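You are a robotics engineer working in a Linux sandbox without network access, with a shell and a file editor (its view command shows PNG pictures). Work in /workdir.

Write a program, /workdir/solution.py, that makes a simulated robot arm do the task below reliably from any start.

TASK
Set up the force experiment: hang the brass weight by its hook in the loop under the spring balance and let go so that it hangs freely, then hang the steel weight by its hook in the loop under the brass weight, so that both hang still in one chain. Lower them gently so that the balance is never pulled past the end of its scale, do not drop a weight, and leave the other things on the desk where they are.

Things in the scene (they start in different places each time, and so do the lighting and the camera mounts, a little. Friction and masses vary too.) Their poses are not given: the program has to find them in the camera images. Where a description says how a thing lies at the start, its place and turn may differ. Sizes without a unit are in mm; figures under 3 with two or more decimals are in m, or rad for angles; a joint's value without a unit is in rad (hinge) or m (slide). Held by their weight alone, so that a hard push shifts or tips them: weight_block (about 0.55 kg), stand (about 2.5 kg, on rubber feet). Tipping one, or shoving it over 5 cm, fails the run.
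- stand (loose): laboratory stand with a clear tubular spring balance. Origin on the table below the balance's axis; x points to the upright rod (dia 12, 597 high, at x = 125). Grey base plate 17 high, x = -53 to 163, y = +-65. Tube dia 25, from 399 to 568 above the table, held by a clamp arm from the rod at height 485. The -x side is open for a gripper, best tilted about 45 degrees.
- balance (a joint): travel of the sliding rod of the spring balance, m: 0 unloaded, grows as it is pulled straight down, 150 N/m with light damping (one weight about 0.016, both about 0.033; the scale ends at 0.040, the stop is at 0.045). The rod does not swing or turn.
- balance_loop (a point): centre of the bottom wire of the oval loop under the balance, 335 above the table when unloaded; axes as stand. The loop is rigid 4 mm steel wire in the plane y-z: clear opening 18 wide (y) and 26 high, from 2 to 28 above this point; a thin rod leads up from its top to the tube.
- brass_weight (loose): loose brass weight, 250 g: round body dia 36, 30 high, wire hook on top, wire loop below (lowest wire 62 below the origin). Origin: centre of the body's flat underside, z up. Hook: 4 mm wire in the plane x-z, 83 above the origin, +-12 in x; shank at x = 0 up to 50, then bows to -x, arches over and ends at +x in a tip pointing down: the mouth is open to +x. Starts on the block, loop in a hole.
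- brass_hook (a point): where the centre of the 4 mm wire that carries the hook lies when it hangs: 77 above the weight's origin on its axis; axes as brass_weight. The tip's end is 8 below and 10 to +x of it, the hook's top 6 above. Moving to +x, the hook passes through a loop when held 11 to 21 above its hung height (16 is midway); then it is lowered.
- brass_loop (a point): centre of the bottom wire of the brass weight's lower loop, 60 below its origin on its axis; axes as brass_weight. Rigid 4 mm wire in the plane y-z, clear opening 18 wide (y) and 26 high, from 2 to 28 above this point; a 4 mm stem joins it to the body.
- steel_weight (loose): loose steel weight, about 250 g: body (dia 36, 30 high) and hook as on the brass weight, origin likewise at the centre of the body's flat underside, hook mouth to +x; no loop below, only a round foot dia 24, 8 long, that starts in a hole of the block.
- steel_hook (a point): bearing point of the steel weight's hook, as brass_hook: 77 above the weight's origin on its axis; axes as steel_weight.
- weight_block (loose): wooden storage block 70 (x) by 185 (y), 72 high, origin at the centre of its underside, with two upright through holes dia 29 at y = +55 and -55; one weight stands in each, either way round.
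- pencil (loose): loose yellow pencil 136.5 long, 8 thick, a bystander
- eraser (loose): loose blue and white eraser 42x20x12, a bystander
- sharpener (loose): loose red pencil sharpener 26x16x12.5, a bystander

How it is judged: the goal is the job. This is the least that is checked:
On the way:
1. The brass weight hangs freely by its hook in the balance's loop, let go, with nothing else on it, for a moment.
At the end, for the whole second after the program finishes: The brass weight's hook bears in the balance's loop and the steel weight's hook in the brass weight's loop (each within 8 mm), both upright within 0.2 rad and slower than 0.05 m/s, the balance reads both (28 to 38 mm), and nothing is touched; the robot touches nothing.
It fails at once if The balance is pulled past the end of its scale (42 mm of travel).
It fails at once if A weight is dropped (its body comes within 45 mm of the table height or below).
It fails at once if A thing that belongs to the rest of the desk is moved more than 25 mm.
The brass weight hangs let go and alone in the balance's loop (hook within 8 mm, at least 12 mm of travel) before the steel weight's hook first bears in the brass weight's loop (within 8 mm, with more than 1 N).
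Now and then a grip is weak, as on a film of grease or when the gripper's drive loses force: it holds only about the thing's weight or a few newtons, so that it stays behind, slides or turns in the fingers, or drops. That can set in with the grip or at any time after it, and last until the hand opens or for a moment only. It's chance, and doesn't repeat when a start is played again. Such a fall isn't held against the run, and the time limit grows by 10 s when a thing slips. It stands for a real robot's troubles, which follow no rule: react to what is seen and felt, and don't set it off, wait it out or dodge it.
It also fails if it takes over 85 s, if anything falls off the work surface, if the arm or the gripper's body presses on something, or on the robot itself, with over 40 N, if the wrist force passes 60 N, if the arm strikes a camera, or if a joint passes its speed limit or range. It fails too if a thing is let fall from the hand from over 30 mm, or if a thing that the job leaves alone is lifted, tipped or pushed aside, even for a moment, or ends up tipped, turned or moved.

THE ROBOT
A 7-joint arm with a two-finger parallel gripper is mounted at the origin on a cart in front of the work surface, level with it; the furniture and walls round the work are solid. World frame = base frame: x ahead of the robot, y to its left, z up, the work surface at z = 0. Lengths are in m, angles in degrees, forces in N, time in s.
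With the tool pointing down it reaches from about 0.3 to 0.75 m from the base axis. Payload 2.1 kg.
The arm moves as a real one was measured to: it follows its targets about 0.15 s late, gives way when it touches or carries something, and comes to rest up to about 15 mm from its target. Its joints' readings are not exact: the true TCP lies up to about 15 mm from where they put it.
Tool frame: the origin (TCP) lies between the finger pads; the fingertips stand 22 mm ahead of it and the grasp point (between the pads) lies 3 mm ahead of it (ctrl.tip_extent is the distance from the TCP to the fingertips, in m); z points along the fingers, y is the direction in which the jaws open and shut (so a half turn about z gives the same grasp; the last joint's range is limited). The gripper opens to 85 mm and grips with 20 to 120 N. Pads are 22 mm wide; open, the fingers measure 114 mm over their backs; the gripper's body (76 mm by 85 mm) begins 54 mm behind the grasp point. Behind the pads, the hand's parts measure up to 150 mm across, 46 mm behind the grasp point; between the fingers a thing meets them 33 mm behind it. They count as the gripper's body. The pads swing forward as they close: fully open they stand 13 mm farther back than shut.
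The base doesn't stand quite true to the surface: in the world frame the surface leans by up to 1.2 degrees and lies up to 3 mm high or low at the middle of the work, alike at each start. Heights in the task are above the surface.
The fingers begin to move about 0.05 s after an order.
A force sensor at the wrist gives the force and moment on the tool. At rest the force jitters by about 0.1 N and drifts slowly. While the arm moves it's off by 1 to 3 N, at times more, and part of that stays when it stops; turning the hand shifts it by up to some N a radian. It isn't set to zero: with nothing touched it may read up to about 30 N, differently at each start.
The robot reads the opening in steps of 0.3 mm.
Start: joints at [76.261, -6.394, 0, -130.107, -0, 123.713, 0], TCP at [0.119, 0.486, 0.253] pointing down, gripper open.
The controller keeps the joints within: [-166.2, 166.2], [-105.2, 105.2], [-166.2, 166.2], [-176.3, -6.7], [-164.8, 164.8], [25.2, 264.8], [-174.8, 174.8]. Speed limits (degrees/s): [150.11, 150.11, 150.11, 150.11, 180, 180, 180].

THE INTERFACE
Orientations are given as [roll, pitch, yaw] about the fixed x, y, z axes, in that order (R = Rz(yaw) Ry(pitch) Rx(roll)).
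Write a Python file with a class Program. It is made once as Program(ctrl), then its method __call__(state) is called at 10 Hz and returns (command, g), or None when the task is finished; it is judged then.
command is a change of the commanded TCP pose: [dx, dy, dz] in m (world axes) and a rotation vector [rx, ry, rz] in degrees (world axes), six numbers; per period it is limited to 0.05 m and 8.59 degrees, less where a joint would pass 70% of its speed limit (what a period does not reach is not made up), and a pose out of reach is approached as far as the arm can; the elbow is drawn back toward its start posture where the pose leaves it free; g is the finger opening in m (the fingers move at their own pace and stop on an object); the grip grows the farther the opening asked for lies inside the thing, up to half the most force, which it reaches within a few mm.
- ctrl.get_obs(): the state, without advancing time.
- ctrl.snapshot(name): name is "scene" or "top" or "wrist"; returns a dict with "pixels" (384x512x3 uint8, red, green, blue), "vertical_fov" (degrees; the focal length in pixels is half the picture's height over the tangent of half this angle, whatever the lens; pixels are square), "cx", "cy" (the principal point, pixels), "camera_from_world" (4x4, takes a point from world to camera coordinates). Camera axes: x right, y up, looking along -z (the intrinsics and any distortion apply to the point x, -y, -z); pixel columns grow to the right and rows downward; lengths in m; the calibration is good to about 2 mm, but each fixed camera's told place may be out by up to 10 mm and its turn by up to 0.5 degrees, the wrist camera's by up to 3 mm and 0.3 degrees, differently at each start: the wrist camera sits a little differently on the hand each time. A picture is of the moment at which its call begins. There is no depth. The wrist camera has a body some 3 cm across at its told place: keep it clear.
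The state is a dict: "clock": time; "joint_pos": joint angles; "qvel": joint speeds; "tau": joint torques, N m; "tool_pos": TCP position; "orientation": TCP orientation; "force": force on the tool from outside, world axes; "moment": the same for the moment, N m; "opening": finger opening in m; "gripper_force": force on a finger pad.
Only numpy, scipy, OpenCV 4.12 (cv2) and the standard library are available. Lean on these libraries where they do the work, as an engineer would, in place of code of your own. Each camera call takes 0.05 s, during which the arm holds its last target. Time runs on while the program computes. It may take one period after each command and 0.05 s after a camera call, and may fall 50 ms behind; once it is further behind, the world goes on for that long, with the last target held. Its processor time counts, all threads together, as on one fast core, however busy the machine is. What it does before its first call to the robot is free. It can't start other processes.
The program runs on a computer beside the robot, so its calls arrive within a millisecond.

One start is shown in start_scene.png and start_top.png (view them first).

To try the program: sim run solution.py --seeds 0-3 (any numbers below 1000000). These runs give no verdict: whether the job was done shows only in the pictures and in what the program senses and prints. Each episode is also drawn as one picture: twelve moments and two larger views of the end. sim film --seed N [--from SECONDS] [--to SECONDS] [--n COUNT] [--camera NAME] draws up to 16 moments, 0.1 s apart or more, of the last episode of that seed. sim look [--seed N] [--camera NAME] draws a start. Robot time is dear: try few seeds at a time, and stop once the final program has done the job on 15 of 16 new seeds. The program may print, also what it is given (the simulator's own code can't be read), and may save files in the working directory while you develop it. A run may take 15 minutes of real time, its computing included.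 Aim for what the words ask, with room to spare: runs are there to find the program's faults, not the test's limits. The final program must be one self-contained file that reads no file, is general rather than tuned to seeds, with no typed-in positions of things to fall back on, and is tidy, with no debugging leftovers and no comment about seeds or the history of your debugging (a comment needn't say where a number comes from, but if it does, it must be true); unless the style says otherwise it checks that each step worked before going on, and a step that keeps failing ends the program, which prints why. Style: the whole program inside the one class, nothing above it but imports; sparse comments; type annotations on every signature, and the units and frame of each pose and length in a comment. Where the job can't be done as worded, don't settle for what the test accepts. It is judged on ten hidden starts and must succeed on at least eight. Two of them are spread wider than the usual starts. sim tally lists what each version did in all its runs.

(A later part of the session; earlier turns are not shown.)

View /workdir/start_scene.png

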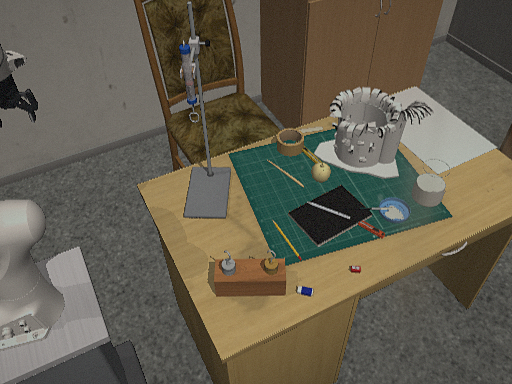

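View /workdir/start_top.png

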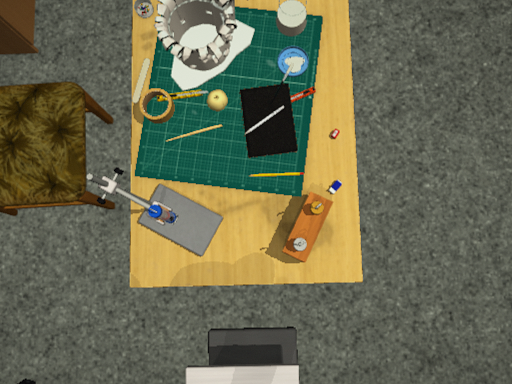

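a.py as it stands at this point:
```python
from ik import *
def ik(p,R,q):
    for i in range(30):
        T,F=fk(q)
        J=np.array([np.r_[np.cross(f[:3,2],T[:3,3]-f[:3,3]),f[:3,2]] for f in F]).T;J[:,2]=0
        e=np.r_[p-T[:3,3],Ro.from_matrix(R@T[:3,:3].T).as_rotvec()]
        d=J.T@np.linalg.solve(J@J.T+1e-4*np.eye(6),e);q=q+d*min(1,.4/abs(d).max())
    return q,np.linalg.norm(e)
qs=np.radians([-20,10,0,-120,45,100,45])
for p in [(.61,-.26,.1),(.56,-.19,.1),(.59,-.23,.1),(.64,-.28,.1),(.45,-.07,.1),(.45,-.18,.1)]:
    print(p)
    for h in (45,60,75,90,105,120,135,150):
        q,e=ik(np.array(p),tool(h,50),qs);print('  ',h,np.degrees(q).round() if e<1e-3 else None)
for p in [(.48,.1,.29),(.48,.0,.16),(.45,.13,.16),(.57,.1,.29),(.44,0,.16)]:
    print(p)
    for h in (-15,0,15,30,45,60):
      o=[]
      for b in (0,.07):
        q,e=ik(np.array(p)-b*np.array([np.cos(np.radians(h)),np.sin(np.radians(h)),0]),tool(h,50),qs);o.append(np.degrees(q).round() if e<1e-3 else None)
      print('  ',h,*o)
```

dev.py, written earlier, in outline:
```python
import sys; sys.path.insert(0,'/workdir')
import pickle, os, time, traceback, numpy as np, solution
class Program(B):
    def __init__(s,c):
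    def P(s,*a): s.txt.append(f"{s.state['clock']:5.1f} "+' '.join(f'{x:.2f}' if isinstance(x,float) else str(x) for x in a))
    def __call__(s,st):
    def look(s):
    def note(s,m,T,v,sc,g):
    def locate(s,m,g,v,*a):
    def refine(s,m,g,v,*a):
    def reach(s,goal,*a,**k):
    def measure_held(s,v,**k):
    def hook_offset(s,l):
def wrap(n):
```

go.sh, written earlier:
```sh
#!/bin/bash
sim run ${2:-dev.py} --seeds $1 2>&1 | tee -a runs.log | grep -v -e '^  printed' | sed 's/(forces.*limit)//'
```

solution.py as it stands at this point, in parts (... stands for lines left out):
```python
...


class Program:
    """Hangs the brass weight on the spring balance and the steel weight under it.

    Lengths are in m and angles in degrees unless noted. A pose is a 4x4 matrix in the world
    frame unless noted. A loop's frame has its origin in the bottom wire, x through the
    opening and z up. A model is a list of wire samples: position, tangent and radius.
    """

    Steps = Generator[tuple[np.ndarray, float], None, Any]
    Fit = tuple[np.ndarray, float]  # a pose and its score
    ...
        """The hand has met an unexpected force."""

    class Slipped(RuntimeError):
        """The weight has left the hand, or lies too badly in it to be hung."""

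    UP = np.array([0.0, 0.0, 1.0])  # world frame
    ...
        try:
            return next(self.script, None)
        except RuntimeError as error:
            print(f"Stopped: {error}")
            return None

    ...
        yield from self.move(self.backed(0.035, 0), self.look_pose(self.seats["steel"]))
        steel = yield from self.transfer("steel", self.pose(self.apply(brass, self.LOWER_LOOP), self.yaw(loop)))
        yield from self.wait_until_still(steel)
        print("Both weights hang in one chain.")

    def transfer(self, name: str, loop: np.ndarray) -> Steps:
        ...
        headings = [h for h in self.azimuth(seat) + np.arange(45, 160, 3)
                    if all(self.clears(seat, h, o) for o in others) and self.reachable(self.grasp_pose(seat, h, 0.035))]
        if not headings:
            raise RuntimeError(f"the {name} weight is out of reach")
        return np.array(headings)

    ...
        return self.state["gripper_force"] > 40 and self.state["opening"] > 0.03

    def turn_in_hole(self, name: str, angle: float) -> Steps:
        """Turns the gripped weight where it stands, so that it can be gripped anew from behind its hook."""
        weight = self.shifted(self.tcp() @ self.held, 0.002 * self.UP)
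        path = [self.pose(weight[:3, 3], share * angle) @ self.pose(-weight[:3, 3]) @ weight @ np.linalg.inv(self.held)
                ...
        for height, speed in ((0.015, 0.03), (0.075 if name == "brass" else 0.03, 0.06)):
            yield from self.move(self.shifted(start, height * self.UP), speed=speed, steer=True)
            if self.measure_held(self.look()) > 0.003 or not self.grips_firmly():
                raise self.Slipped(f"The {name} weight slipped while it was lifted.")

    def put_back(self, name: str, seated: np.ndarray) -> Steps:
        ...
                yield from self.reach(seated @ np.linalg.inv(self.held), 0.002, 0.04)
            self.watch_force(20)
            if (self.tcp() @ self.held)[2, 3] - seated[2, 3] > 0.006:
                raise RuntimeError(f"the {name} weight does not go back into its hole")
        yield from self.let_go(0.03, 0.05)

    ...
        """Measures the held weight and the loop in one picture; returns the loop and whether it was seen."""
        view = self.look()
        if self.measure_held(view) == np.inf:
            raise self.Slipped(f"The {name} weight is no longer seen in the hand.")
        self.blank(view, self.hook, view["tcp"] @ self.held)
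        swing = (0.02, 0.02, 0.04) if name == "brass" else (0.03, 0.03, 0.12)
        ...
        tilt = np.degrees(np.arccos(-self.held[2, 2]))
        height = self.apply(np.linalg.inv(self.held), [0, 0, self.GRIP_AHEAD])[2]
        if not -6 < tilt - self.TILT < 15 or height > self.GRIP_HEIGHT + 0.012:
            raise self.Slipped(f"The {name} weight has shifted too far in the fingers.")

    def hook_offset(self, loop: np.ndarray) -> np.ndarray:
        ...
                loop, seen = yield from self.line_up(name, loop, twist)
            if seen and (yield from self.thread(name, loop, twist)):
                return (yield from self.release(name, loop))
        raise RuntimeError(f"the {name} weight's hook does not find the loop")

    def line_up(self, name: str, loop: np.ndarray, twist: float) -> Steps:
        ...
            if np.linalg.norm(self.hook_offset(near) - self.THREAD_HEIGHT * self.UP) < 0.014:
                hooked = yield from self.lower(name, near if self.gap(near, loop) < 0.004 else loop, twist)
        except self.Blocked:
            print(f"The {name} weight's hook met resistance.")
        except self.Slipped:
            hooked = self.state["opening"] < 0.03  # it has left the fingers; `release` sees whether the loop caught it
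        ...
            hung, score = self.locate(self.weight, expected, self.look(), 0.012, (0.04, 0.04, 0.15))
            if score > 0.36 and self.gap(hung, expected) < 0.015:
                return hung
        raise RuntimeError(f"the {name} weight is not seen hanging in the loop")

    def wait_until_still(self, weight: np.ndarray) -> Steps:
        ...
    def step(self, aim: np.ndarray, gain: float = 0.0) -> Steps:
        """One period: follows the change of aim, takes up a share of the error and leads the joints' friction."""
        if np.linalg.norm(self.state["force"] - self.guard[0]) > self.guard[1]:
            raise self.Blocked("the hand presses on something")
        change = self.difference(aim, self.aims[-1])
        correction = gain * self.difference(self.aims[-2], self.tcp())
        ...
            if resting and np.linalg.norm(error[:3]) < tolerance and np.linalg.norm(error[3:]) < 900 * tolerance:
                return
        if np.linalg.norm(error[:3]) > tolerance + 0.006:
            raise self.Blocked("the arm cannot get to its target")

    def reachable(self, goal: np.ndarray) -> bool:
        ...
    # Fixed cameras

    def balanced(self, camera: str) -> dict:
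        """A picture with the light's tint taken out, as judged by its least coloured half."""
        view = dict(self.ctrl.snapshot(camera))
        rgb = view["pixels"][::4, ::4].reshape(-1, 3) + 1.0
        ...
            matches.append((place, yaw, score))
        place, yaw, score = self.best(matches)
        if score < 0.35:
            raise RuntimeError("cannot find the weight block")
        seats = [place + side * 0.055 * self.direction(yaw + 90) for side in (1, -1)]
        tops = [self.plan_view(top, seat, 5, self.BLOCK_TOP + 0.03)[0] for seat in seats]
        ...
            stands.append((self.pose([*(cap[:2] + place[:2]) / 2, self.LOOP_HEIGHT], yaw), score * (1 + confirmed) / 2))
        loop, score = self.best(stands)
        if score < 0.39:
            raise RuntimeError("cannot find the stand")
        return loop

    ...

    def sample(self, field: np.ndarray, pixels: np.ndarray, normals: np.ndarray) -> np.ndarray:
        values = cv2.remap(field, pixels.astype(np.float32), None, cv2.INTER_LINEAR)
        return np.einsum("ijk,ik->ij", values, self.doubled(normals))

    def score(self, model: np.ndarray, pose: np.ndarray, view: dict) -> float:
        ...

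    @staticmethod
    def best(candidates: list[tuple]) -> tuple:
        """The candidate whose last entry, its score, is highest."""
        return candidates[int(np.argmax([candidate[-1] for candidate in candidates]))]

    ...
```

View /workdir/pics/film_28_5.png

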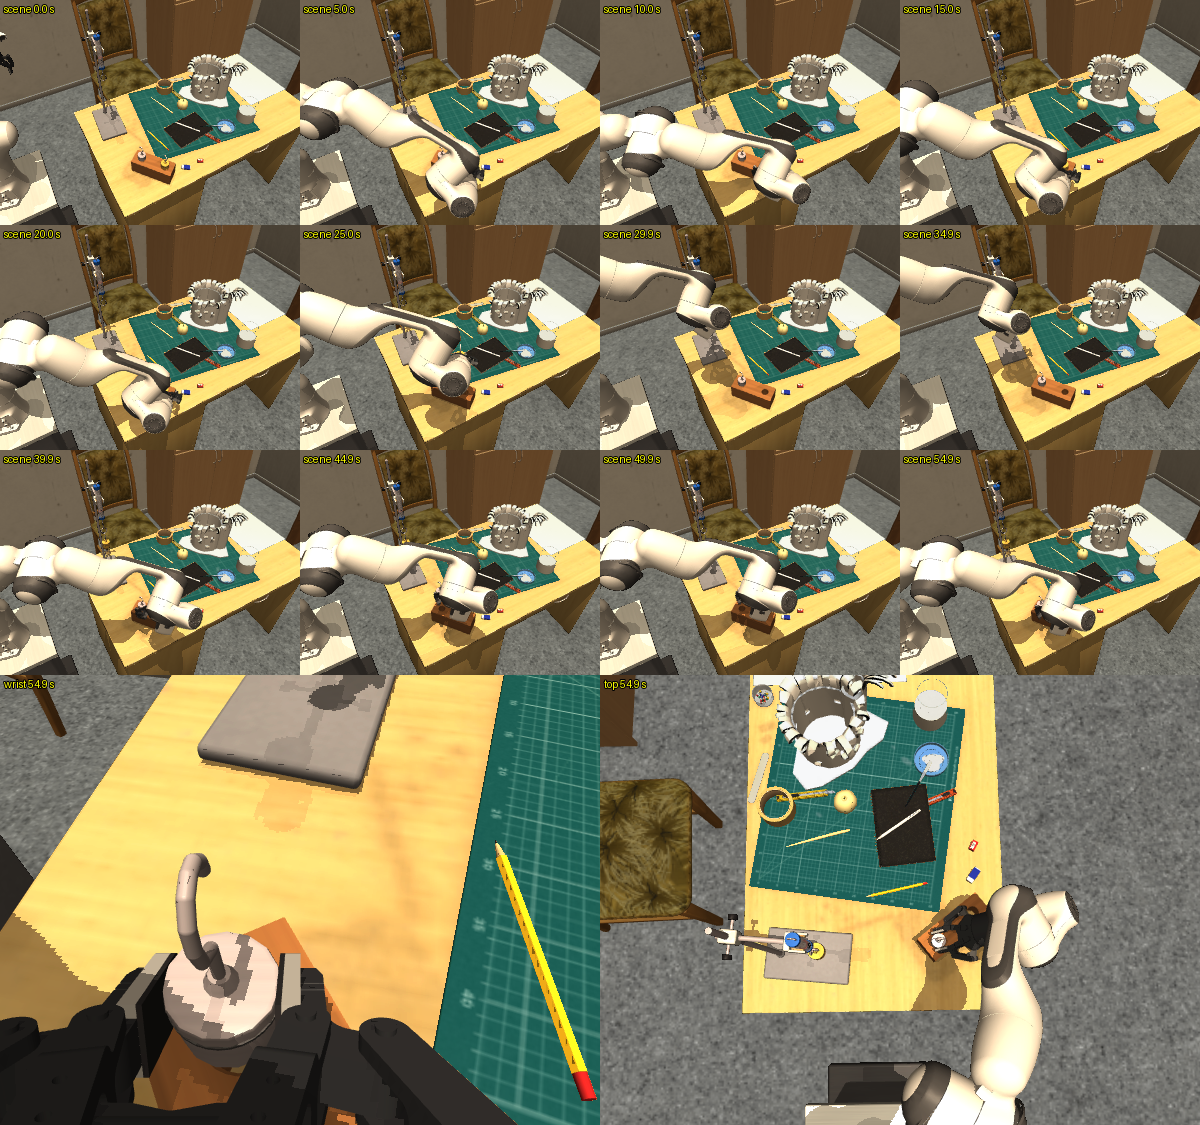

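```bash
cd /workdir; cat > solution.py <<'E'
from collections.abc import Generator, Sequence
from contextlib import suppress
from itertools import product
from typing import Any

import cv2
import numpy as np
from scipy.interpolate import CubicSpline
from scipy.optimize import least_squares
from scipy.spatial.transform import Rotation, RotationSpline


class Program:
    """Hangs the brass weight on the spring balance and the steel weight under it.

    Unless noted, lengths are in m, speeds in m/s and angles in degrees, and every place and
    pose (a 4x4 matrix) is in the world frame. A loop's own frame has its origin in the bottom
    wire, x through the opening and z up. A model is a table of wire samples in the thing's own
    frame: place (m), tangent, radius (m).
    """

    Steps = Generator[tuple[np.ndarray, float], None, Any]
    Fit = tuple[np.ndarray, float]  # pose (m, world frame) and score

    class Blocked(RuntimeError):
        """The hand meets an unexpected force or does not get to its target."""

    class Slipped(RuntimeError):
        """The weight has left the hand, or lies too badly in it to be hung."""

    UP = np.array([0.0, 0.0, 1.0])  # world frame
    SEARCH_CENTRE = (0.5, 0.0)  # m, world frame: middle of the arm's reach
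    BLOCK_TOP = 0.072  # m above the table
    LOOP_HEIGHT = 0.335  # m above the table, unloaded
    BEARING = np.array([0.0, 0.0, 0.077])  # m, weight frame
    LOWER_LOOP = np.array([0.0, 0.0, -0.060])  # m, brass weight frame
    HOLE_DEPTH = {"brass": 0.062, "steel": 0.008}  # m that each weight reaches down into the block
    GRIP_HEIGHT = 0.021  # m, weight frame: where the tool axis crosses the weight's axis
    GRIP_AHEAD = 0.008  # m, tool frame: the same point, along z
    THREAD_HEIGHT = 0.016  # m above the hung height
    STRETCH = 0.017  # m that a loop sinks under one weight
    OPEN = 0.085  # m between the pads
    EMPTY = 0.030  # m between the pads: below this they hold no weight
    TILT = 50.0  # degrees of the tool axis from straight down
    TIME_LIMIT = 85.0  # s
    # Links as (a in m, d in m, alpha in degrees), each in the frame of the link before it.
    LINKS = ((0, 0.333, 0), (0, 0, -90), (0, 0.316, 90), (0.0825, 0, 90),
             (-0.0825, 0.384, -90), (0, 0, 90), (0.088, 0.2584, 90))
    STICTION = np.radians([0, 0.22, 0, 0.18, 0.35, 0.5, 0.8])  # rad of lead that each joint needs to move

    def __init__(self, ctrl: Any) -> None:
        self.ctrl = ctrl
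        self.state: dict = {}
        self.grip = self.OPEN  # m between the pads, as ordered
        self.aims: list[np.ndarray] = []  # the last two TCP poses aimed at: m, world frame
        self.lead = np.zeros(7)  # rad per joint
        self.guard = (np.zeros(3), np.inf)  # reference force and allowed change: N, world axes
        self.camera_shift = np.zeros(3)  # true minus told place of the wrist camera: m, tool frame
        self.held = np.eye(4)  # pose of the gripped weight: m, tool frame
        self.seats: dict[str, np.ndarray] = {}  # origins of the weights not yet hung: m, world frame
        self.script = self.run()

        # Corners in mm, weight frame.
        arch = [(-10 * np.cos(a), 0, 71 + 10 * np.sin(a)) for a in np.radians(range(30, 181, 30))]
        knees = [self.wire([np.add(p, d), np.subtract(p, d)], 2)
                 for p in arch for d in ((0, 0.1, 0), (0.04, 0.1, 0), (-0.04, 0.1, 0))]
        rims = [self.wire([(r * np.cos(a), r * np.sin(a), z) for a in np.radians(range(0, 361, 6))], thickness)
                for r, z, thickness in ((17.5, 29, 0), (18.1, 21.7, 0.55), (18, 0, 0))]
        self.hook = np.vstack([self.wire([(0, 0, 36), (0, 0, 50), (-8.4, 0, 58.6), (-10, 0, 68.6), *arch], 2), *knees])
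        self.body = np.vstack([*rims, self.wire([(0, 0, 1), (0, 0, 29)], 18)])
        self.weight = np.vstack([self.body, self.hook])
        # Corners in mm, loop frame.
        half = np.array([(0, 0, 0), (0, 7.1, 2.5), (0, 11, 9), (0, 11, 21), (0, 7.1, 27.5), (0, 0, 30)])
        self.loop = np.vstack([self.wire(half, 2), self.wire(half * (1, -1, 1), 2),
                               self.wire([(0, 0, 32), (0, 0, 52)], 2)])
        # Edges of an open pad in mm, tool frame.
        pad = np.array([[(-6, 42.7, 7.5), (8, 42.7, 7.5)], [(11, 42.7, 4), (11, 42.7, -14)],
                        [(-10, 43.5, 6.5), (-10, 49, 6.5)], [(-11, 49.7, 3), (-11, 49.7, -20)]])
        self.pads = np.vstack([self.wire(edge * (1, side, 1), 0) for edge in pad for side in (1, -1)])

    def __call__(self, state: dict) -> tuple[np.ndarray, float] | None:
        self.state = state
        try:
            return next(self.script, None)
        except RuntimeError as error:
            print(f"Stopped: {error}")
            return None

    # The job

    def run(self) -> Steps:
        self.aims = [self.tcp()] * 2
        self.watch_force()
        self.calibrate_wrist()
        self.seats = self.find_block()
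        loop = self.find_stand()
        yield from self.swing_to_block()
        brass = yield from self.transfer("brass", loop)
        yield from self.move(self.backed(0.035, 0), self.look_pose(self.seats["steel"]))
        steel = yield from self.transfer("steel", self.pose(self.apply(brass, self.LOWER_LOOP), self.yaw(loop)))
        yield from self.wait_until_still(steel)
        print("Both weights hang in one chain.")

    def swing_to_block(self) -> Steps:
        """Swings round close to the base, inside the stand."""
        start, end = self.azimuth(self.tcp()[:3, 3]), self.azimuth(self.seats["brass"])
        path = []
        for share, radius, tilt in ((0.22, 0.33, 0), (0.55, 0.29, 0), (1.0, 0.32, 20)):  # radius: m from the base axis
            azimuth = start + share * (end - start)
            place = radius * self.direction(azimuth) + 0.3 * self.UP
            path.append(self.hand(place, azimuth + 180 - 60 * share, tilt))
        yield from self.move(*path, self.look_pose(self.seats["brass"]), speed=0.4, turn=70)

    def transfer(self, name: str, loop: np.ndarray) -> Steps:
        """Takes a weight from the block to a loop; returns its pose as it hangs (poses: m, world frame)."""
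        # At the stand the hand must head at least 25 degrees to the left of straight out from the base,
        # which bounds how far to the left of the hand's heading the hook may point.
        widest = min(self.wrap(self.yaw(loop) - self.azimuth(loop[:3, 3])) - 25, 40)
        for _ in range(5):
            weight = yield from self.find_weight(name)
            headings = self.grasp_headings(name, weight[:3, 3])
            heading = headings[abs(self.wrap(self.yaw(weight) - min(widest, 0) - headings)).argmin()]
            offset = self.wrap(self.yaw(weight) - heading)
            if not (yield from self.grasp(weight, heading)):
                print(f"The grip on the {name} weight is not good.")
                yield from self.let_go(0.03, 0.05)
                continue
            if not min(-30, widest - 10) < offset < min(widest + 12, 45):
                wanted = np.clip(heading + min(widest, 15) - offset, headings.min(), headings.max())
                yield from self.turn_in_hole(name, wanted - heading)
                continue
            seated = self.tcp() @ self.held
            try:
                yield from self.lift(name)
                hung = yield from self.hang(name, loop, max(offset - widest, 0))
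            except self.Slipped as slip:
                print(slip)
                yield from self.put_back(name, seated)
            else:
                del self.seats[name]
                return hung
        raise RuntimeError(f"cannot get a good grip on the {name} weight")

    # At the block

    def look_pose(self, seat: np.ndarray, turn: float = 80.0) -> np.ndarray:
        """TCP pose from which to look at a weight standing at `seat` (both m, world frame)."""
        heading = self.azimuth(seat) + turn
        return self.hand(seat - 0.06 * self.direction(heading) + 0.07 * self.UP, heading, self.TILT)

    def grasp_pose(self, seat: np.ndarray, heading: float, standoff: float = 0.0) -> np.ndarray:
        """TCP pose on, or `standoff` above, a weight standing at `seat` (all m, world frame)."""
        place = seat + (self.GRIP_HEIGHT + standoff) * self.UP - 0.6 * standoff * self.direction(heading)
        return self.nudge(self.hand(place, heading, self.TILT), [0, 0, -self.GRIP_AHEAD])

    def find_weight(self, name: str) -> Steps:
        """Returns a standing weight's pose (m, world frame), looking again until its mouth's side is plain."""
        seat = self.seats[name]
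        yaws = np.arange(0, 360, 5)
        votes = np.zeros(len(yaws))
        for turn in (80, 55, 100):
            yield from self.reach(self.look_pose(seat, turn), 0.006)
            view = self.look()
            body, score = self.locate(self.body, self.pose(seat), view, 0.03, (0.005, 0.005, 1e-6))
            if score < 0.33:
                continue
            seat = body[:3, 3]
            votes += [self.score(self.hook, self.pose(seat, yaw), view) for yaw in yaws]
            best = yaws[votes.argmax()]
            rival = votes[abs(self.wrap(yaws - best)) > 60].max()
            weight, score = self.locate(self.weight, self.pose(seat, best), view, 0.004, (0.02, 0.02, 0.1))
            if score > 0.42 and votes.max() - rival > 0.12:
                return weight
        raise RuntimeError(f"the {name} weight is not seen standing on the block")

    def grasp_headings(self, name: str, seat: np.ndarray) -> np.ndarray:
        """Headings from which a weight at `seat` (m, world frame) can be gripped."""
        others = [place for other, place in self.seats.items() if other != name]
        headings = [h for h in self.azimuth(seat) + np.arange(45, 160, 3)
                    if all(self.clears(self.grasp_pose(seat, h), other) for other in others)
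                    and self.reachable(self.grasp_pose(seat, h, 0.035))]
        if not headings:
            raise RuntimeError(f"the {name} weight is out of reach")
        return np.array(headings)

    def clears(self, tcp: np.ndarray, seat: np.ndarray) -> bool:
        """Whether the hand at `tcp` is clear of the hook of a weight at `seat` (both m, world frame)."""
        hook = self.apply(np.linalg.inv(tcp), seat + 0.072 * self.UP)
        # Knuckles and body as centre and half size: m, tool frame.
        boxes = (((0, 0, -0.065), (0.02, 0.075, 0.035)), ((0, 0, -0.15), (0.04, 0.045, 0.1)))
        return all(np.linalg.norm(np.maximum(abs(hook - centre) - half, 0)) > 0.017 for centre, half in boxes)

    def grasp(self, weight: np.ndarray, heading: float) -> Steps:
        """Closes the fingers on a standing weight (pose: m, world frame); returns whether they hold it."""
        for standoff, tolerance, speed in ((0.035, 0.005, 0.12), (0.0, 0.002, 0.05)):
            yield from self.reach(self.grasp_pose(weight[:3, 3], heading, standoff), tolerance, speed)
            weight, score = self.locate(self.weight, weight, self.look(), 0.012, (0.02, 0.02, 0.1))
            if score < 0.4:
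                return False
        goal = self.grasp_pose(weight[:3, 3], heading)
        if self.gap(goal, self.tcp()) > 0.0025:
            yield from self.reach(goal, 0.0018, 0.03)
        self.held = np.linalg.inv(self.tcp()) @ weight
        yield from self.set_fingers(0.042, 0.4)
        yield from self.set_fingers(0.026, 0.4)
        yield from self.wait(0.2)
        return self.measure_held(self.look(), margin=0.0) < 0.008 and self.grips_firmly()

    def grips_firmly(self) -> bool:
        return self.state["gripper_force"] > 40 and self.state["opening"] > self.EMPTY

    def turn_in_hole(self, name: str, angle: float) -> Steps:
        """Turns the gripped weight where it stands, so that it can be gripped anew from behind its hook."""
        seat = (self.tcp() @ self.held)[:3, 3]
        path = [self.pose(seat + 0.002 * self.UP, share * angle) @ self.pose(-seat) @ self.tcp()
                for share in (0.25, 0.5, 0.75, 1.0)]
        yield from self.move(*path, turn=18, steer=True)
        self.seats[name] = seat
        yield from self.let_go(0.03, 0.05)

    def lift(self, name: str) -> Steps:
        start = self.tcp()
        for height, speed in ((0.015, 0.03), (self.HOLE_DEPTH[name] + 0.018, 0.06)):  # m above the seat
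            yield from self.move(self.shifted(start, height * self.UP), speed=speed, steer=True)
            if self.measure_held(self.look()) > 0.003 or not self.grips_firmly():
                raise self.Slipped(f"The {name} weight slipped while it was lifted.")

    def put_back(self, name: str, seated: np.ndarray) -> Steps:
        """Stands the weight at its pose `seated` (m, world frame) again, if it is still in the hand, and lets go."""
        self.watch_force()
        clear = self.shifted(seated, (self.HOLE_DEPTH[name] + 0.008) * self.UP)
        if np.linalg.norm(self.state["tool_pos"][:2] - seated[:2, 3]) > 0.04:
            above = [self.holding(self.shifted(clear, up * self.UP)) for up in (0.09, 0.015)]
            yield from self.move(self.backed(0.04, 0), *above, speed=0.16, turn=40)
            self.measure_held(self.look())
        for _ in range(4):
            height = (self.tcp() @ self.held)[2, 3] - seated[2, 3]
            if self.state["opening"] < self.EMPTY or height < 0.004:
                yield from self.let_go(0.03, 0.05)
                return
            if height > self.HOLE_DEPTH[name] - 0.004:
                yield from self.reach(self.holding(clear), 0.0015, 0.03)
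            self.watch_force(6)
            with suppress(self.Blocked):
                yield from self.reach(self.holding(seated), 0.003, 0.015 + 0.4 * self.HOLE_DEPTH[name])
            self.watch_force()
            self.measure_held(self.look())
        raise RuntimeError(f"the {name} weight does not go back into its hole")

    def let_go(self, back: float, up: float) -> Steps:
        """Opens the fingers and withdraws `back` and `up` (m, world frame)."""
        yield from self.set_fingers(self.OPEN, 0.5)
        yield from self.move(self.backed(back, up), speed=0.1)

    def backed(self, back: float, up: float) -> np.ndarray:
        """The present aim, drawn `back` against the hand's heading and `up` (all m, world frame)."""
        aim = self.aims[-1]
        return self.shifted(aim, up * self.UP - back * self.direction(self.azimuth(aim[:3, 2])))

    def holding(self, weight: np.ndarray) -> np.ndarray:
        """TCP pose that gives the held weight this pose (both m, world frame)."""
        return weight @ np.linalg.inv(self.held)

    def measure_held(self, view: dict, margin: float = 0.08) -> float:
        """Updates the held pose if another scores `margin` better; returns the hook's shift (m, tool frame)."""
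        if self.state["opening"] < self.EMPTY:
            return np.inf
        expected, swing = view["tcp"] @ self.held, (0.03, 0.06, 0.1)
        fits = [(expected, self.score(self.weight, expected, view) + margin)]
        fits += [self.refine(self.weight, self.nudge(expected, [0, 0, -slide]), view, 0.003, swing)
                 for slide in (0, 0.004, 0.008)]
        for pitch in np.radians([0, 12, -12, 25, -25]):
            if self.best(fits)[1] > 0.55:
                break
            turned = self.nudge(self.nudge(view["tcp"], [0, 0, self.GRIP_AHEAD, 0, pitch, 0]), [0, 0, -self.GRIP_AHEAD])
            fits.append(self.locate(self.weight, turned @ self.held, view, 0.015, swing))
        weight, score = self.best(fits)
        if score < 0.36:
            return np.inf
        self.held = np.linalg.inv(view["tcp"]) @ weight
        return float(np.linalg.norm(self.apply(weight, self.BEARING) - self.apply(expected, self.BEARING)))

    # At the stand

    def carry_pose(self, loop: np.ndarray, twist: float, back: float, up: float) -> np.ndarray:
        """TCP pose with the weight upright and its bearing point `back` and `up` from the loop (m, world frame)."""
        yaw = self.yaw(loop) + twist
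        return self.holding(self.pose(loop[:3, 3] - back * self.direction(yaw) + up * self.UP - self.BEARING, yaw))

    def hook_offset(self, loop: np.ndarray) -> np.ndarray:
        """The held weight's bearing point (m, loop frame), given the loop's pose (m, world frame)."""
        return self.apply(np.linalg.inv(loop) @ self.tcp() @ self.held, self.BEARING)

    def measure_loop(self, name: str, guess: np.ndarray, radius: float) -> tuple[np.ndarray, bool]:
        """Measures held weight and loop in one picture; returns the loop (m, world frame) and whether it was seen."""
        view = self.look()
        if self.measure_held(view) == np.inf:
            raise self.Slipped(f"The {name} weight is no longer seen in the hand.")
        self.blank(view, self.hook, view["tcp"] @ self.held)
        swing = (0.02, 0.02, 0.04) if name == "brass" else (0.03, 0.03, 0.12)
        loop, score = self.locate(self.loop, self.pose(guess[:3, 3], self.yaw(guess)), view, radius, swing)
        return (loop, True) if score > 0.36 else (guess, False)

    def check_hold(self, name: str) -> None:
        tilt = np.degrees(np.arccos(-self.held[2, 2]))
        height = self.apply(np.linalg.inv(self.held), np.array([0, 0, self.GRIP_AHEAD]))[2]  # m, weight frame
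        if not -6 < tilt - self.TILT < 15 or height > self.GRIP_HEIGHT + 0.012:
            raise self.Slipped(f"The {name} weight has shifted too far in the fingers.")

    def hang(self, name: str, loop: np.ndarray, twist: float) -> Steps:
        """Hangs the held weight, turned by `twist` to the loop; returns its pose (poses: m, world frame)."""
        first = self.carry_pose(loop, twist, 0.07, 0.05)
        raised = self.backed(0, max(0.03, min(first[2, 3], 0.25) - self.aims[-1][2, 3]))
        yield from self.move(raised, self.carry_pose(loop, twist, 0.095, 0.05), first, speed=0.16, turn=40)
        for side, up in ((0, 0.05), (0.02, 0.06), (-0.02, 0.04), (0, 0.03)):  # viewpoints: m, loop frame
            yield from self.reach(self.shifted(self.carry_pose(loop, twist, 0.07, up), side * loop[:3, 1]), 0.005)
            loop, seen = self.measure_loop(name, loop, 0.03)
            self.check_hold(name)
            if seen:
                loop, seen = yield from self.line_up(name, loop, twist)
            if seen and (yield from self.thread(name, loop, twist)):
                return (yield from self.release(name, loop))
        raise RuntimeError(f"the {name} weight's hook does not find the loop")

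    def line_up(self, name: str, loop: np.ndarray, twist: float) -> Steps:
        """Brings the hook before the loop; returns the loop (m, world frame) and whether two looks agree on it."""
        for _ in range(3):
            goal = self.carry_pose(loop, twist, 0.026, self.THREAD_HEIGHT)
            yield from self.reach(goal, 0.003, 0.06)
            loop, seen = self.measure_loop(name, loop, 0.01)
            self.check_hold(name)
            if not seen:
                break
            if self.gap(self.carry_pose(loop, twist, 0.026, self.THREAD_HEIGHT), goal) < 0.006:
                return loop, True
        return loop, False

    def thread(self, name: str, loop: np.ndarray, twist: float) -> Steps:
        """Passes the hook through the loop (m, world frame) and lowers it; returns False if drawn out again."""
        yield from self.reach(self.carry_pose(loop, twist, 0.018, self.THREAD_HEIGHT), 0.002, 0.025)
        hooked = False
        try:
            self.watch_force(3)
            yield from self.reach(self.carry_pose(loop, twist, 0, self.THREAD_HEIGHT), 0.002, 0.02)
            near, _ = self.measure_loop(name, loop, 0.006)
            if np.linalg.norm(self.hook_offset(near)[:2]) < 0.007:
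                if self.gap(near, loop) < 0.004:
                    loop = self.shifted(loop, (near - loop)[:3, 3] / 2)
                hooked = yield from self.lower(name, loop, twist)
        except self.Blocked:
            print(f"The {name} weight's hook met resistance.")
        except self.Slipped:
            # If the weight has left the fingers, `release` finds out whether the loop has caught it.
            hooked = self.state["opening"] < self.EMPTY
        self.watch_force()
        if not hooked:
            for back in (max(-self.hook_offset(loop)[0], 0), 0.035):
                yield from self.reach(self.carry_pose(loop, twist, back, self.THREAD_HEIGHT), 0.003, 0.03)
        return hooked

    def lower(self, name: str, loop: np.ndarray, twist: float) -> Steps:
        """Lowers the threaded hook until the loop (m, world frame) carries the weight; returns whether it does."""
        self.watch_force(6)
        before = self.state["force"].copy()
        yield from self.reach(self.carry_pose(loop, twist, 0, -self.STRETCH), 0.0012, 0.02)
        for _ in range(10):  # give way to side force, which would set the weight swinging
            push = (self.state["force"] - before) * (1, 1, 0)
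            if np.linalg.norm(push) < 1.0:
                break
            yield from self.step(self.shifted(self.aims[-1], 0.0004 * np.clip(push, -3, 3)))
        pulled, seen = self.measure_loop(name, self.shifted(loop, -self.STRETCH * self.UP), 0.01)
        if not seen:
            return self.state["force"][2] - before[2] > 1.5
        return loop[2, 3] - pulled[2, 3] > 0.01 and np.linalg.norm(self.hook_offset(pulled)) < 0.005

    def release(self, name: str, loop: np.ndarray) -> Steps:
        """Eases the fingers open and backs off; returns the weight as seen under the loop (m, world frame)."""
        expected = self.pose(loop[:3, 3] - self.BEARING - self.STRETCH * self.UP, self.yaw(loop))
        yield from self.set_fingers(0.034, 0.1)
        yield from self.set_fingers(0.040, 0.7)
        yield from self.let_go(0.05, 0.01)
        for _ in range(3):
            yield from self.wait(0.3)
            hung, score = self.locate(self.weight, expected, self.look(), 0.012, (0.04, 0.04, 0.15))
            if score > 0.36 and self.gap(hung, expected) < 0.015:
                return hung
        raise RuntimeError(f"the {name} weight is not seen hanging in the loop")

    def wait_until_still(self, weight: np.ndarray) -> Steps:
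        """Watches the lowest weight (pose: m, world frame) until it has been calm for about a second."""
        calm, last = 0, self.state["clock"]
        while calm < 6:
            if last > self.TIME_LIMIT - 2:
                raise RuntimeError("both weights hang, but there is no time left to see them come to rest")
            yield from self.wait(0.1)
            now, _ = self.refine(self.weight, weight, self.look(), 0.005, (0.05, 0.05, 0.1))
            calm = calm + 1 if self.gap(now, weight) / (self.state["clock"] - last) < 0.02 else 0
            weight, last = now, self.state["clock"]

    # Motion

    def tcp(self) -> np.ndarray:
        """TCP pose as read (m, world frame)."""
        pose = self.pose(self.state["tool_pos"])
        pose[:3, :3] = Rotation.from_euler("xyz", self.state["orientation"], degrees=True).as_matrix()
        return pose

    def kinematics(self, joints: np.ndarray) -> tuple[np.ndarray, np.ndarray]:
        """TCP pose and Jacobian (m and degrees, world frame, per rad) at joint angles in rad."""
        frames = [np.eye(4)]
        for (a, d, alpha), angle in zip(self.LINKS, joints):
            link = self.nudge(frames[-1], [a, 0, 0, np.radians(alpha), 0, 0])
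            frames.append(self.nudge(link, [0, 0, d, 0, 0, angle]))
        axes, origins = np.array(frames)[1:, :3, 2], np.array(frames)[1:, :3, 3]
        return frames[-1], np.hstack([np.cross(axes, origins[-1] - origins), np.degrees(axes)]).T

    def jacobian(self) -> np.ndarray:
        return self.kinematics(np.radians(self.state["joint_pos"]))[1]

    def reachable(self, goal: np.ndarray) -> bool:
        """Whether the arm gets to a TCP pose (m, world frame), elbow up, without being stretched out."""
        joints = np.radians([self.azimuth(goal[:3, 3]), 30, 0, -110, 45, 100, 40])
        for _ in range(12):
            tcp, jacobian = self.kinematics(joints)
            error = self.difference(goal, tcp)
            if np.linalg.norm(error[:3]) < 1e-3 and np.linalg.norm(error[3:]) < 0.1:
                return bool(np.degrees(joints[3]) < -58)
            joints += np.clip(np.linalg.pinv(jacobian * (1, 1, 0, 1, 1, 1, 1)) @ error, -0.4, 0.4)
        return False

    def watch_force(self, allowed: float = 20.0) -> None:
        """From now on, a change of the wrist force by more than `allowed` (N) interrupts the motion."""
        self.guard = (self.state["force"].copy(), allowed)

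    def step(self, aim: np.ndarray, gain: float = 0.0) -> Steps:
        """One period toward `aim` (m, world frame), taking up a share of the error and leading joint friction."""
        if np.linalg.norm(self.state["force"] - self.guard[0]) > self.guard[1]:
            raise self.Blocked("the hand presses on something")
        change = self.difference(aim, self.aims[-1])
        correction = gain * self.difference(self.aims[-2], self.tcp())
        jacobian = self.jacobian()
        inverse, stuck = np.linalg.pinv(jacobian), abs(self.state["qvel"]) < 0.5
        lead = self.lead + 3 * (inverse @ change + stuck * (inverse @ correction))
        lead = np.clip(lead, -self.STICTION, self.STICTION)
        command = change + correction + jacobian @ (lead - self.lead)
        self.aims, self.lead = [self.aims[-1], aim], lead
        yield command, self.grip

    def wait(self, seconds: float) -> Steps:
        for _ in range(round(seconds * 10)):
            yield from self.step(self.aims[-1])

    def set_fingers(self, opening: float, seconds: float) -> Steps:
        """Ramps the order to `opening` (m between the pads)."""
        for grip in np.linspace(self.grip, opening, round(seconds * 10) + 1)[1:]:
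            self.grip = float(grip)
            yield from self.wait(0.1)

    def move(self, *path: np.ndarray, speed: float = 0.2, turn: float = 45.0, steer: bool = False) -> Steps:
        """Moves the TCP smoothly through poses (m, world frame) at a mean `speed` and `turn` (degrees/s)."""
        poses = np.array([self.aims[-1], *path])
        legs = np.array([self.difference(b, a) for a, b in zip(poses, poses[1:])])
        times = np.maximum(np.linalg.norm(legs[:, :3], axis=1) / speed, np.linalg.norm(legs[:, 3:], axis=1) / turn)
        times = np.r_[0, np.cumsum(times + 1e-3)]
        if times[-1] < 0.01:
            return
        place = CubicSpline(times, poses[:, :3, 3], bc_type="natural")
        attitude = RotationSpline(times, Rotation.from_matrix(poses[:, :3, :3]))

        def aim_at(share: float) -> np.ndarray:
            t = times[-1] * share * share * (3 - 2 * share)
            aim = self.pose(place(t))
            aim[:3, :3] = attitude(t).as_matrix()
            return aim

        done, stride = 0.0, 1 / int(times[-1] * 10 + 3)
        while done < 1 - 1e-9:
            change = self.difference(aim_at(min(done + stride, 1)), self.aims[-1])
            fastest = max(np.degrees(abs(np.linalg.pinv(self.jacobian()) @ change).max()), np.linalg.norm(change[3:]))
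            done = min(done + stride / max(fastest / 7.5, 1), 1)  # at most 7.5 degrees a period
            yield from self.step(aim_at(done), 0.25 * steer)

    def reach(self, goal: np.ndarray, tolerance: float, speed: float = 0.15) -> Steps:
        """Moves to `goal` and works off the arm's error until the TCP rests within `tolerance` (m, world frame)."""
        yield from self.move(goal, speed=speed, steer=speed < 0.07)
        for _ in range(15):
            before = self.tcp()
            yield from self.step(goal, 0.25)
            resting = self.gap(self.tcp(), before) < 0.6 * tolerance
            askew = np.radians(np.linalg.norm(self.difference(goal, self.tcp())[3:])) * 0.064  # m at the hook
            if resting and max(self.gap(goal, self.tcp()), askew) < tolerance:
                return
        if self.gap(goal, self.tcp()) > tolerance + 0.006:
            raise self.Blocked("the arm cannot get to its target")

    # Fixed cameras

    def balanced(self, camera: str) -> dict:
        """A picture with the light's tint taken out, as judged by its least coloured half."""
        view = dict(self.ctrl.snapshot(camera))
        rgb = view["pixels"][::4, ::4].reshape(-1, 3) + 1.0
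        saturation = np.ptp(rgb, axis=1) / rgb.max(1)
        tint = np.median(rgb[saturation <= np.median(saturation)], axis=0)
        view["pixels"] = cv2.transform(view["pixels"], np.diag(tint.min() / tint))
        return view

    def plan_view(self, view: dict, centre: Sequence[float], half: int, z: float) -> tuple[np.ndarray, np.ndarray]:
        """Colours and places of a level 2 mm grid about `centre` at height `z` (m, world frame)."""
        x, y = np.meshgrid(*(c + 0.002 * np.arange(-half, half + 1) for c in centre[:2]), indexing="ij")
        grid = np.stack([x, y, np.full_like(x, z)], -1)
        rgb = cv2.remap(view["pixels"], self.project(view, grid).astype(np.float32), None, cv2.INTER_LINEAR)
        return rgb.astype(np.float32) + 1, grid

    @staticmethod
    def match_rectangle(mask: np.ndarray, grid: np.ndarray, box: tuple[float, float, float],
                        yaws: np.ndarray) -> tuple[np.ndarray, float, float]:
        """Place (m, world frame), yaw and score of a `box`: least x, most x, half width (m, its own frame)."""
        half = int(np.hypot(box[1], box[2]) / 0.002) + 8
        x, y = np.mgrid[-half:half + 1, -half:half + 1] * 0.002
        best = (grid[0, 0], 0.0, -np.inf)
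        for yaw in yaws:
            c, s = np.cos(np.radians(yaw)), np.sin(np.radians(yaw))
            outside = np.maximum.reduce([box[0] - c * x - s * y, c * x + s * y - box[1], abs(c * y - s * x) - box[2]])
            inner, rim = outside < 0, (outside >= 0) & (outside < 0.014)
            kernel = (inner / inner.sum() - rim / rim.sum()).astype(np.float32)
            _, score, _, (j, i) = cv2.minMaxLoc(cv2.matchTemplate(mask.astype(np.float32), kernel, cv2.TM_CCORR))
            if score > best[2]:
                best = (grid[i + half, j + half], float(yaw), score)
        return best

    @staticmethod
    def is_blue(rgb: np.ndarray) -> np.ndarray:
        r, g, b = cv2.split(rgb.astype(np.float32))
        return ((b > 1.7 * r) & (b > 1.25 * g) & (b > 30)).astype(np.uint8)

    def find_block(self) -> dict[str, np.ndarray]:
        """Origins of the two weights (m, world frame), from the block's reddish top."""
        top, matches = self.balanced("top"), []
        for redness in (0.62, 0.7, 0.78):
            place, yaw = self.SEARCH_CENTRE, 0.0
            for half, turns in ((240, np.arange(0, 180, 12)), (70, np.arange(-9, 10, 1.5))):
                rgb, grid = self.plan_view(top, place, half, self.BLOCK_TOP)
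                r, g, b = cv2.split(rgb)
                wood = (g < redness * r) & (b < 0.8 * g) & (r > 30)
                place, yaw, score = self.match_rectangle(wood, grid, (-0.035, 0.035, 0.0925), yaw + turns)
            matches.append((place, yaw, score))
        place, yaw, score = self.best(matches)
        if score < 0.35:
            raise RuntimeError("cannot find the weight block")
        seats = [place + side * 0.055 * self.direction(yaw + 90) for side in (1, -1)]
        tops = [self.plan_view(top, seat, 5, self.BLOCK_TOP + 0.03)[0] for seat in seats]
        brass = int(np.argmin([np.median(rgb[..., 2] / rgb[..., 0]) for rgb in tops]))
        return {"brass": seats[brass], "steel": seats[1 - brass]}

    def find_stand(self) -> np.ndarray:
        """Pose of the balance's loop (m, world frame), from the tube's blue caps and the grey base plate."""
        top, scene = self.balanced("top"), self.balanced("scene")
        rgb, grid = self.plan_view(top, self.SEARCH_CENTRE, 200, 0.565)
        count, labels = cv2.connectedComponents(cv2.morphologyEx(self.is_blue(rgb), cv2.MORPH_CLOSE, np.ones((3, 3))))
        blue_in_scene = np.argwhere(self.is_blue(scene["pixels"]))[:, ::-1]
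        stands = [(np.eye(4), 0.0)]
        for label in range(1, count):
            points = grid[labels == label]
            if not 30 < len(points) < 400:
                continue
            cap = points.mean(0)
            rgb, plate = self.plan_view(top, cap, 110, 0.017)
            grey, yaw = np.ptp(rgb, axis=2) < 0.33 * rgb.max(2), 0.0
            for turns in (np.arange(0, 360, 10), np.arange(-6, 7)):
                place, yaw, score = self.match_rectangle(grey, plate, (-0.053, 0.163, 0.065), yaw + turns)
            lower_cap = self.project(scene, np.array([*cap[:2], 0.405]))
            confirmed = np.linalg.norm(blue_in_scene - lower_cap, axis=1).min(initial=np.inf) < 25  # pixels
            stands.append((self.pose([*(cap[:2] + place[:2]) / 2, self.LOOP_HEIGHT], yaw), score * (1 + confirmed) / 2))
        loop, score = self.best(stands)
        if score < 0.39:
            raise RuntimeError("cannot find the stand")
        return loop

    # Wrist camera

    def calibrate_wrist(self) -> None:
        view = self.look()
        pads, score = self.locate(self.pads, view["tcp"], view, 0.004, (1e-6, 1e-6, 1e-6))
        if score > 0.4:
            self.camera_shift = -self.apply(np.linalg.inv(view["tcp"]), pads[:3, 3])

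    def look(self) -> dict:
        """A wrist picture with the TCP pose and eye (m, world frame) and its edges, as vectors of twice their angle."""
        self.state = self.ctrl.get_obs()
        view = dict(self.ctrl.snapshot("wrist"), tcp=self.tcp())
        view["camera_from_world"] = view["camera_from_world"] @ self.pose(-view["tcp"][:3, :3] @ self.camera_shift)
        view["eye"] = np.linalg.inv(view["camera_from_world"])[:3, 3]
        image = cv2.GaussianBlur(np.log(view["pixels"].astype(np.float32) + 20), (0, 0), 0.9)
        gx, gy = (cv2.Sobel(image, cv2.CV_32F, *order, scale=0.125) for order in ((1, 0), (0, 1)))
        xx, yy, xy = (cv2.transform(a, np.full((1, 3), 1 / 3)) for a in (gx * gx, gy * gy, gx * gy))
        size = np.sqrt(xx + yy) + 1e-6
        view["edges"] = cv2.merge([(xx - yy) / size, 2 * xy / size])
        view["field"] = view["edges"] / (size + 0.012)[..., None]  # faint edges count nearly as much as strong ones
        return view

    def blank(self, view: dict, model: np.ndarray, pose: np.ndarray) -> None:
        """Wipes the edges of a wire at `pose` (m, world frame) from a view."""
        points = self.apply(pose, model[:, :3])
        radius = 0.002 * self.focal(view) / np.linalg.norm(points - view["eye"], axis=1).min() + 3  # pixels
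        for (u, v), key in product(self.project(view, points), ("edges", "field")):
            cv2.circle(view[key], (round(u), round(v)), round(radius), (0, 0), -1)

    @staticmethod
    def wire(corners: Sequence, radius: float) -> np.ndarray:
        """Model of a wire from its corners and radius (mm, the thing's frame); radius 0 is a plain edge."""
        corners, rows = np.array(corners, float), []
        for a, b in zip(corners, corners[1:]):
            length = np.linalg.norm(b - a)
            count = int(np.ceil(length / (1.2 if radius == 2 else 2.0)))
            for share in (np.arange(count) + 0.5) / count:
                rows.append([*(a + share * (b - a)) / 1000, *(b - a) / length, radius / 1000])
        return np.array(rows)

    def outline(self, model: np.ndarray, pose: np.ndarray, view: dict) -> tuple[np.ndarray, np.ndarray, np.ndarray]:
        """Visible outline of a model at `pose` (m, world frame): points (m, its own frame), pixels, normals."""
        eye = (view["eye"] - pose[:3, 3]) @ pose[:3, :3]
        centre, tangent, radius = model[:, :3], model[:, 3:6], model[:, 6]
        side = np.cross(tangent, centre - eye)
        side *= (radius / np.linalg.norm(side, axis=1))[:, None]
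        solid = radius > 0
        points, tangent = np.vstack([centre + side, (centre - side)[solid]]), np.vstack([tangent, tangent[solid]])
        ray = points - eye
        ray /= np.linalg.norm(ray, axis=1, keepdims=True)
        wires = centre[(radius > 0.001) & (radius < 0.005)] - eye
        keep = ((wires ** 2).sum(1) - (ray @ wires.T) ** 2).min(1, initial=1) > 0.0018 ** 2
        if radius.max() > 0.005:  # a weight's body hides what lies behind it
            for depth in (0.003, 0.01):
                x, y, z = (points - depth * ray).T
                keep &= (np.hypot(x, y) > 0.0174) | (z < 0) | (z > 0.029)
        points, tangent = points[keep], tangent[keep]
        pixels = self.project(view, self.apply(pose, points))
        along = self.project(view, self.apply(pose, points + 1e-4 * tangent)) - pixels
        return points, pixels, along[:, ::-1] * (1, -1) / np.linalg.norm(along, axis=1, keepdims=True)

    @staticmethod
    def doubled(normals: np.ndarray) -> np.ndarray:
        x, y = normals.T
        return np.stack([x * x - y * y, 2 * x * y], -1)

    def sample(self, field: np.ndarray, pixels: np.ndarray, normals: np.ndarray) -> np.ndarray:
        values = cv2.remap(field, pixels.astype(np.float32), None, cv2.INTER_LINEAR)
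        return np.einsum("ijk,ik->ij", values, self.doubled(normals))

    def score(self, model: np.ndarray, pose: np.ndarray, view: dict) -> float:
        """How well the picture's edges follow a model at `pose` (m, world frame); 1 at best."""
        _, pixels, normals = self.outline(model, pose, view)
        across = self.sample(view["edges"], pixels[:, None] + np.arange(-4, 5)[:, None] * normals[:, None], normals)
        crest = across[:, 4].clip(0) / across.max(1).clip(1e-6)
        values = self.sample(view["field"], pixels[:, None], normals)[:, 0] * crest
        return float(values.sum() / max(np.count_nonzero(across[:, 4]), 0.6 * len(values)))

    def refine(self, model: np.ndarray, pose: np.ndarray, view: dict, slack: float, swing: Sequence[float]) -> Fit:
        """Draws `pose` (m, world frame) onto the nearest edges; `slack` (m), `swing` (rad): its spread, own frame."""
        spread, change = np.array([slack, slack, slack, *swing]), np.zeros(6)

        def residuals(trial: np.ndarray, points: np.ndarray, targets: np.ndarray, normals: np.ndarray) -> np.ndarray:
            pixels = self.project(view, self.apply(self.nudge(pose, trial * spread), points))
            miss = ((pixels - targets) * normals).sum(1)
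            return np.r_[np.sign(miss) * np.sqrt(np.log1p(miss * miss)), 2 * trial]

        for span in (7, 4, 3, 2):  # pixels
            steps = np.arange(-span, span + 0.1, 0.25)
            points, pixels, normals = self.outline(model, self.nudge(pose, change * spread), view)
            lines = pixels[:, None] + steps[:, None] * normals[:, None]
            response = self.sample(view["edges"], lines, normals)
            peak = (response * np.exp(-0.5 * (steps / span) ** 2)).argmax(1)
            strength = response[np.arange(len(peak)), peak]
            found = np.flatnonzero((peak > 0) & (peak < len(steps) - 1) & (strength > 0.004))
            trust = np.sqrt(strength[found] / (strength[found] + 0.012)) * 4 / span
            change = least_squares(residuals, change, method="lm", max_nfev=5, args=(
                points[found], lines[found, peak[found]], normals[found] * trust[:, None])).x
        fitted = self.nudge(pose, change * spread)
        return fitted, self.score(model, fitted, view)

    def slide(self, model: np.ndarray, pose: np.ndarray, view: dict, halved: np.ndarray, radius: float) -> Fit:
        """Slides a model from `pose` across the halved edge field by up to `radius` (m, world frame)."""
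        camera = view["camera_from_world"]
        scale = -2 * self.apply(camera, pose[:3, 3])[2] / self.focal(view)  # m per halved pixel
        if scale < 1e-4:
            return pose, 0.0
        margin = int(radius / scale) + 1
        _, pixels, normals = self.outline(model, pose, view)
        cells = np.round(pixels / 2).clip(-100, 400).astype(int)
        low, size = cells.min(0), np.ptp(cells, axis=0) + 1
        kernel = np.zeros((size[1], size[0], 2), np.float32)
        np.add.at(kernel, tuple((cells - low).T[::-1]), self.doubled(normals) / len(normals))
        crop = np.float32([[1, 0, margin - low[0]], [0, 1, margin - low[1]]])
        patch = cv2.warpAffine(halved, crop, (size + 2 * margin).tolist(), flags=cv2.INTER_NEAREST)
        _, score, _, (u, v) = cv2.minMaxLoc(cv2.matchTemplate(patch, kernel, cv2.TM_CCORR))
        return self.shifted(pose, scale * ((u - margin) * camera[0, :3] - (v - margin) * camera[1, :3])), score

    def locate(self, model: np.ndarray, guess: np.ndarray, view: dict, radius: float, swing: Sequence[float]) -> Fit:
        """Searches for a model within about `radius` of the pose `guess` (m, world frame)."""
        ray = guess[:3, 3] - view["eye"]
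        steps = 2 * int(np.ceil(radius / np.linalg.norm(ray) / 0.03)) + 1
        tiles = (-1, 0, 1) if radius > 0.015 else (0,)
        halved, matches = cv2.pyrDown(view["field"]), []
        for u, v in product(tiles, tiles):
            across = 0.6 * radius * np.array([u, v, 0]) @ view["camera_from_world"][:3, :3]
            for depth in np.linspace(-radius, radius, steps):
                start = self.shifted(guess, across + depth * (ray + across) / np.linalg.norm(ray + across))
                matches.append(self.slide(model, start, view, halved, radius / len(tiles)))
        leading = np.argsort([score for _, score in matches])[-4:]
        pose, score = self.best([self.refine(model, matches[k][0], view, 0.01, swing) for k in leading])
        # Depth, pitch and yaw show least in one picture, so the fit is restarted along each.
        starts = [self.shifted(pose, side * 0.02 * ray) for side in (1, -1)]
        starts += [self.nudge(pose, side * np.eye(6)[3 + axis] * swing[axis])
                   for axis in (1, 2) for side in (1, -1) if swing[axis] >= 0.05]
        return self.best([(pose, score)] + [self.refine(model, start, view, 0.01, swing) for start in starts])

    @staticmethod
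    def best(candidates: list[tuple]) -> tuple:
        """The candidate whose last entry, its score, is highest."""
        return candidates[int(np.argmax([candidate[-1] for candidate in candidates]))]

    # Geometry

    @staticmethod
    def focal(view: dict) -> float:
        """Focal length in pixels."""
        return view["pixels"].shape[0] / 2 / np.tan(np.radians(view["vertical_fov"]) / 2)

    def project(self, view: dict, points: np.ndarray) -> np.ndarray:
        """Pixels of points (m, world frame)."""
        p = self.apply(view["camera_from_world"], points)
        return (view["cx"], view["cy"]) + self.focal(view) * p[..., :2] / p[..., 2:] * (-1, 1)

    @staticmethod
    def apply(pose: np.ndarray, points: np.ndarray) -> np.ndarray:
        """Takes points (m) from a pose's own frame to the frame that it is given in."""
        return points @ pose[:3, :3].T + pose[:3, 3]

    @staticmethod
    def nudge(pose: np.ndarray, change: Sequence[float]) -> np.ndarray:
        """Moves a pose in its own frame by a shift (m) and, if given, a rotation vector (rad)."""
        step = np.eye(4)
        step[:3, 3] = change[:3]
        if len(change) > 3:
            step[:3, :3] = cv2.Rodrigues(np.array(change[3:], float))[0]
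        return pose @ step

    def pose(self, place: Sequence[float], yaw: float = 0.0) -> np.ndarray:
        """Upright pose at `place` (m, world frame)."""
        return self.nudge(np.eye(4), [*place, 0, 0, np.radians(yaw)])

    def hand(self, place: np.ndarray, heading: float, tilt: float) -> np.ndarray:
        """TCP pose at `place` (m, world frame), fingers tilted toward `heading`, camera on the upper side."""
        return self.nudge(self.pose(place, heading), [0, 0, 0, 0, np.radians(180 - tilt), 0])

    def shifted(self, pose: np.ndarray, shift: np.ndarray) -> np.ndarray:
        """A pose moved by `shift` (m, world frame)."""
        return self.pose(shift) @ pose

    @staticmethod
    def gap(a: np.ndarray, b: np.ndarray) -> float:
        """Distance between two poses (m, world frame)."""
        return float(np.linalg.norm(a[:3, 3] - b[:3, 3]))

    @staticmethod
    def difference(a: np.ndarray, b: np.ndarray) -> np.ndarray:
        """Shift and rotation vector that take pose b to pose a (m and degrees, world frame)."""
        turn = Rotation.from_matrix(a[:3, :3] @ b[:3, :3].T).as_rotvec(degrees=True)
        return np.r_[a[:3, 3] - b[:3, 3], turn]

    @staticmethod
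    def direction(yaw: float) -> np.ndarray:
        return np.array([np.cos(np.radians(yaw)), np.sin(np.radians(yaw)), 0.0])

    @staticmethod
    def azimuth(vector: np.ndarray) -> float:
        return float(np.degrees(np.arctan2(vector[1], vector[0])))

    def yaw(self, pose: np.ndarray) -> float:
        return self.azimuth(pose[:3, 0])

    @staticmethod
    def wrap(angle: float | np.ndarray) -> float | np.ndarray:
        return (angle + 180) % 360 - 180
E
awk 'length>120' solution.py
cat > f1.py <<'E'
import sys; sys.path.insert(0,'/workdir')
import dev, numpy as np
class Program(dev.Program):
    "dev only: a put-back of the steel weight from the stand"
    m=0
    def check_hold(s,name):
        super().check_hold(name)
        if name=='steel':
            s.m+=1
            if s.m==2: raise s.Slipped('injected')
E
./go.sh 5 f1.py & ./go.sh 100-105; wait
```

```text
seed 5: ran (64.28 s, 2.88 s of it while the program computed)
  peaks : {'wrist_N': 3.44, 'joint_speed': 0.62}
    log 5185028
    injected
    Both weights hang in one chain.
seed 5 drawn, picture: /workdir/pics/film_29_5.png
1 run
seed 100: ran (60.44 s, 2.74 s of it while the program computed)
  peaks : {'wrist_N': 3.38, 'joint_speed': 0.61}
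    log 5193299
    Both weights hang in one chain.
seed 101: ran (48.56 s, 2.86 s of it while the program computed)
  peaks : {'wrist_N': 3.37, 'joint_speed': 0.6}
    log 5193647
    Both weights hang in one chain.
seed 102: ran (46.88 s, 2.42 s of it while the program computed)
  peaks : {'wrist_N': 3.45, 'joint_speed': 0.47}
    log 5190921
    Both weights hang in one chain.
seed 103: ran (48.38 s, 2.17 s of it while the program computed)
  peaks : {'wrist_N': 3.47, 'joint_speed': 0.59}
    log 5192885
    Both weights hang in one chain.
seed 104: ran (49.43 s, 2.92 s of it while the program computed)
  peaks : {'wrist_N': 3.53, 'joint_speed': 0.62}
    log 5272651
    Both weights hang in one chain.
seed 105: ran (48.15 s, 2.55 s of it while the program computed)
  peaks : {'wrist_N': 3.56, 'joint_speed': 0.59}
    log 5279360
    Both weights hang in one chain.
seed 100 drawn, picture: /workdir/pics/film_35_100.png
seed 101 drawn, picture: /workdir/pics/film_35_101.png
seed 102 drawn, picture: /workdir/pics/film_35_102.png
seed 103 drawn, picture: /workdir/pics/film_35_103.png
seed 104 drawn, picture: /workdir/pics/film_35_104.png
seed 105 drawn, picture: /workdir/pics/film_35_105.png
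6 run
```

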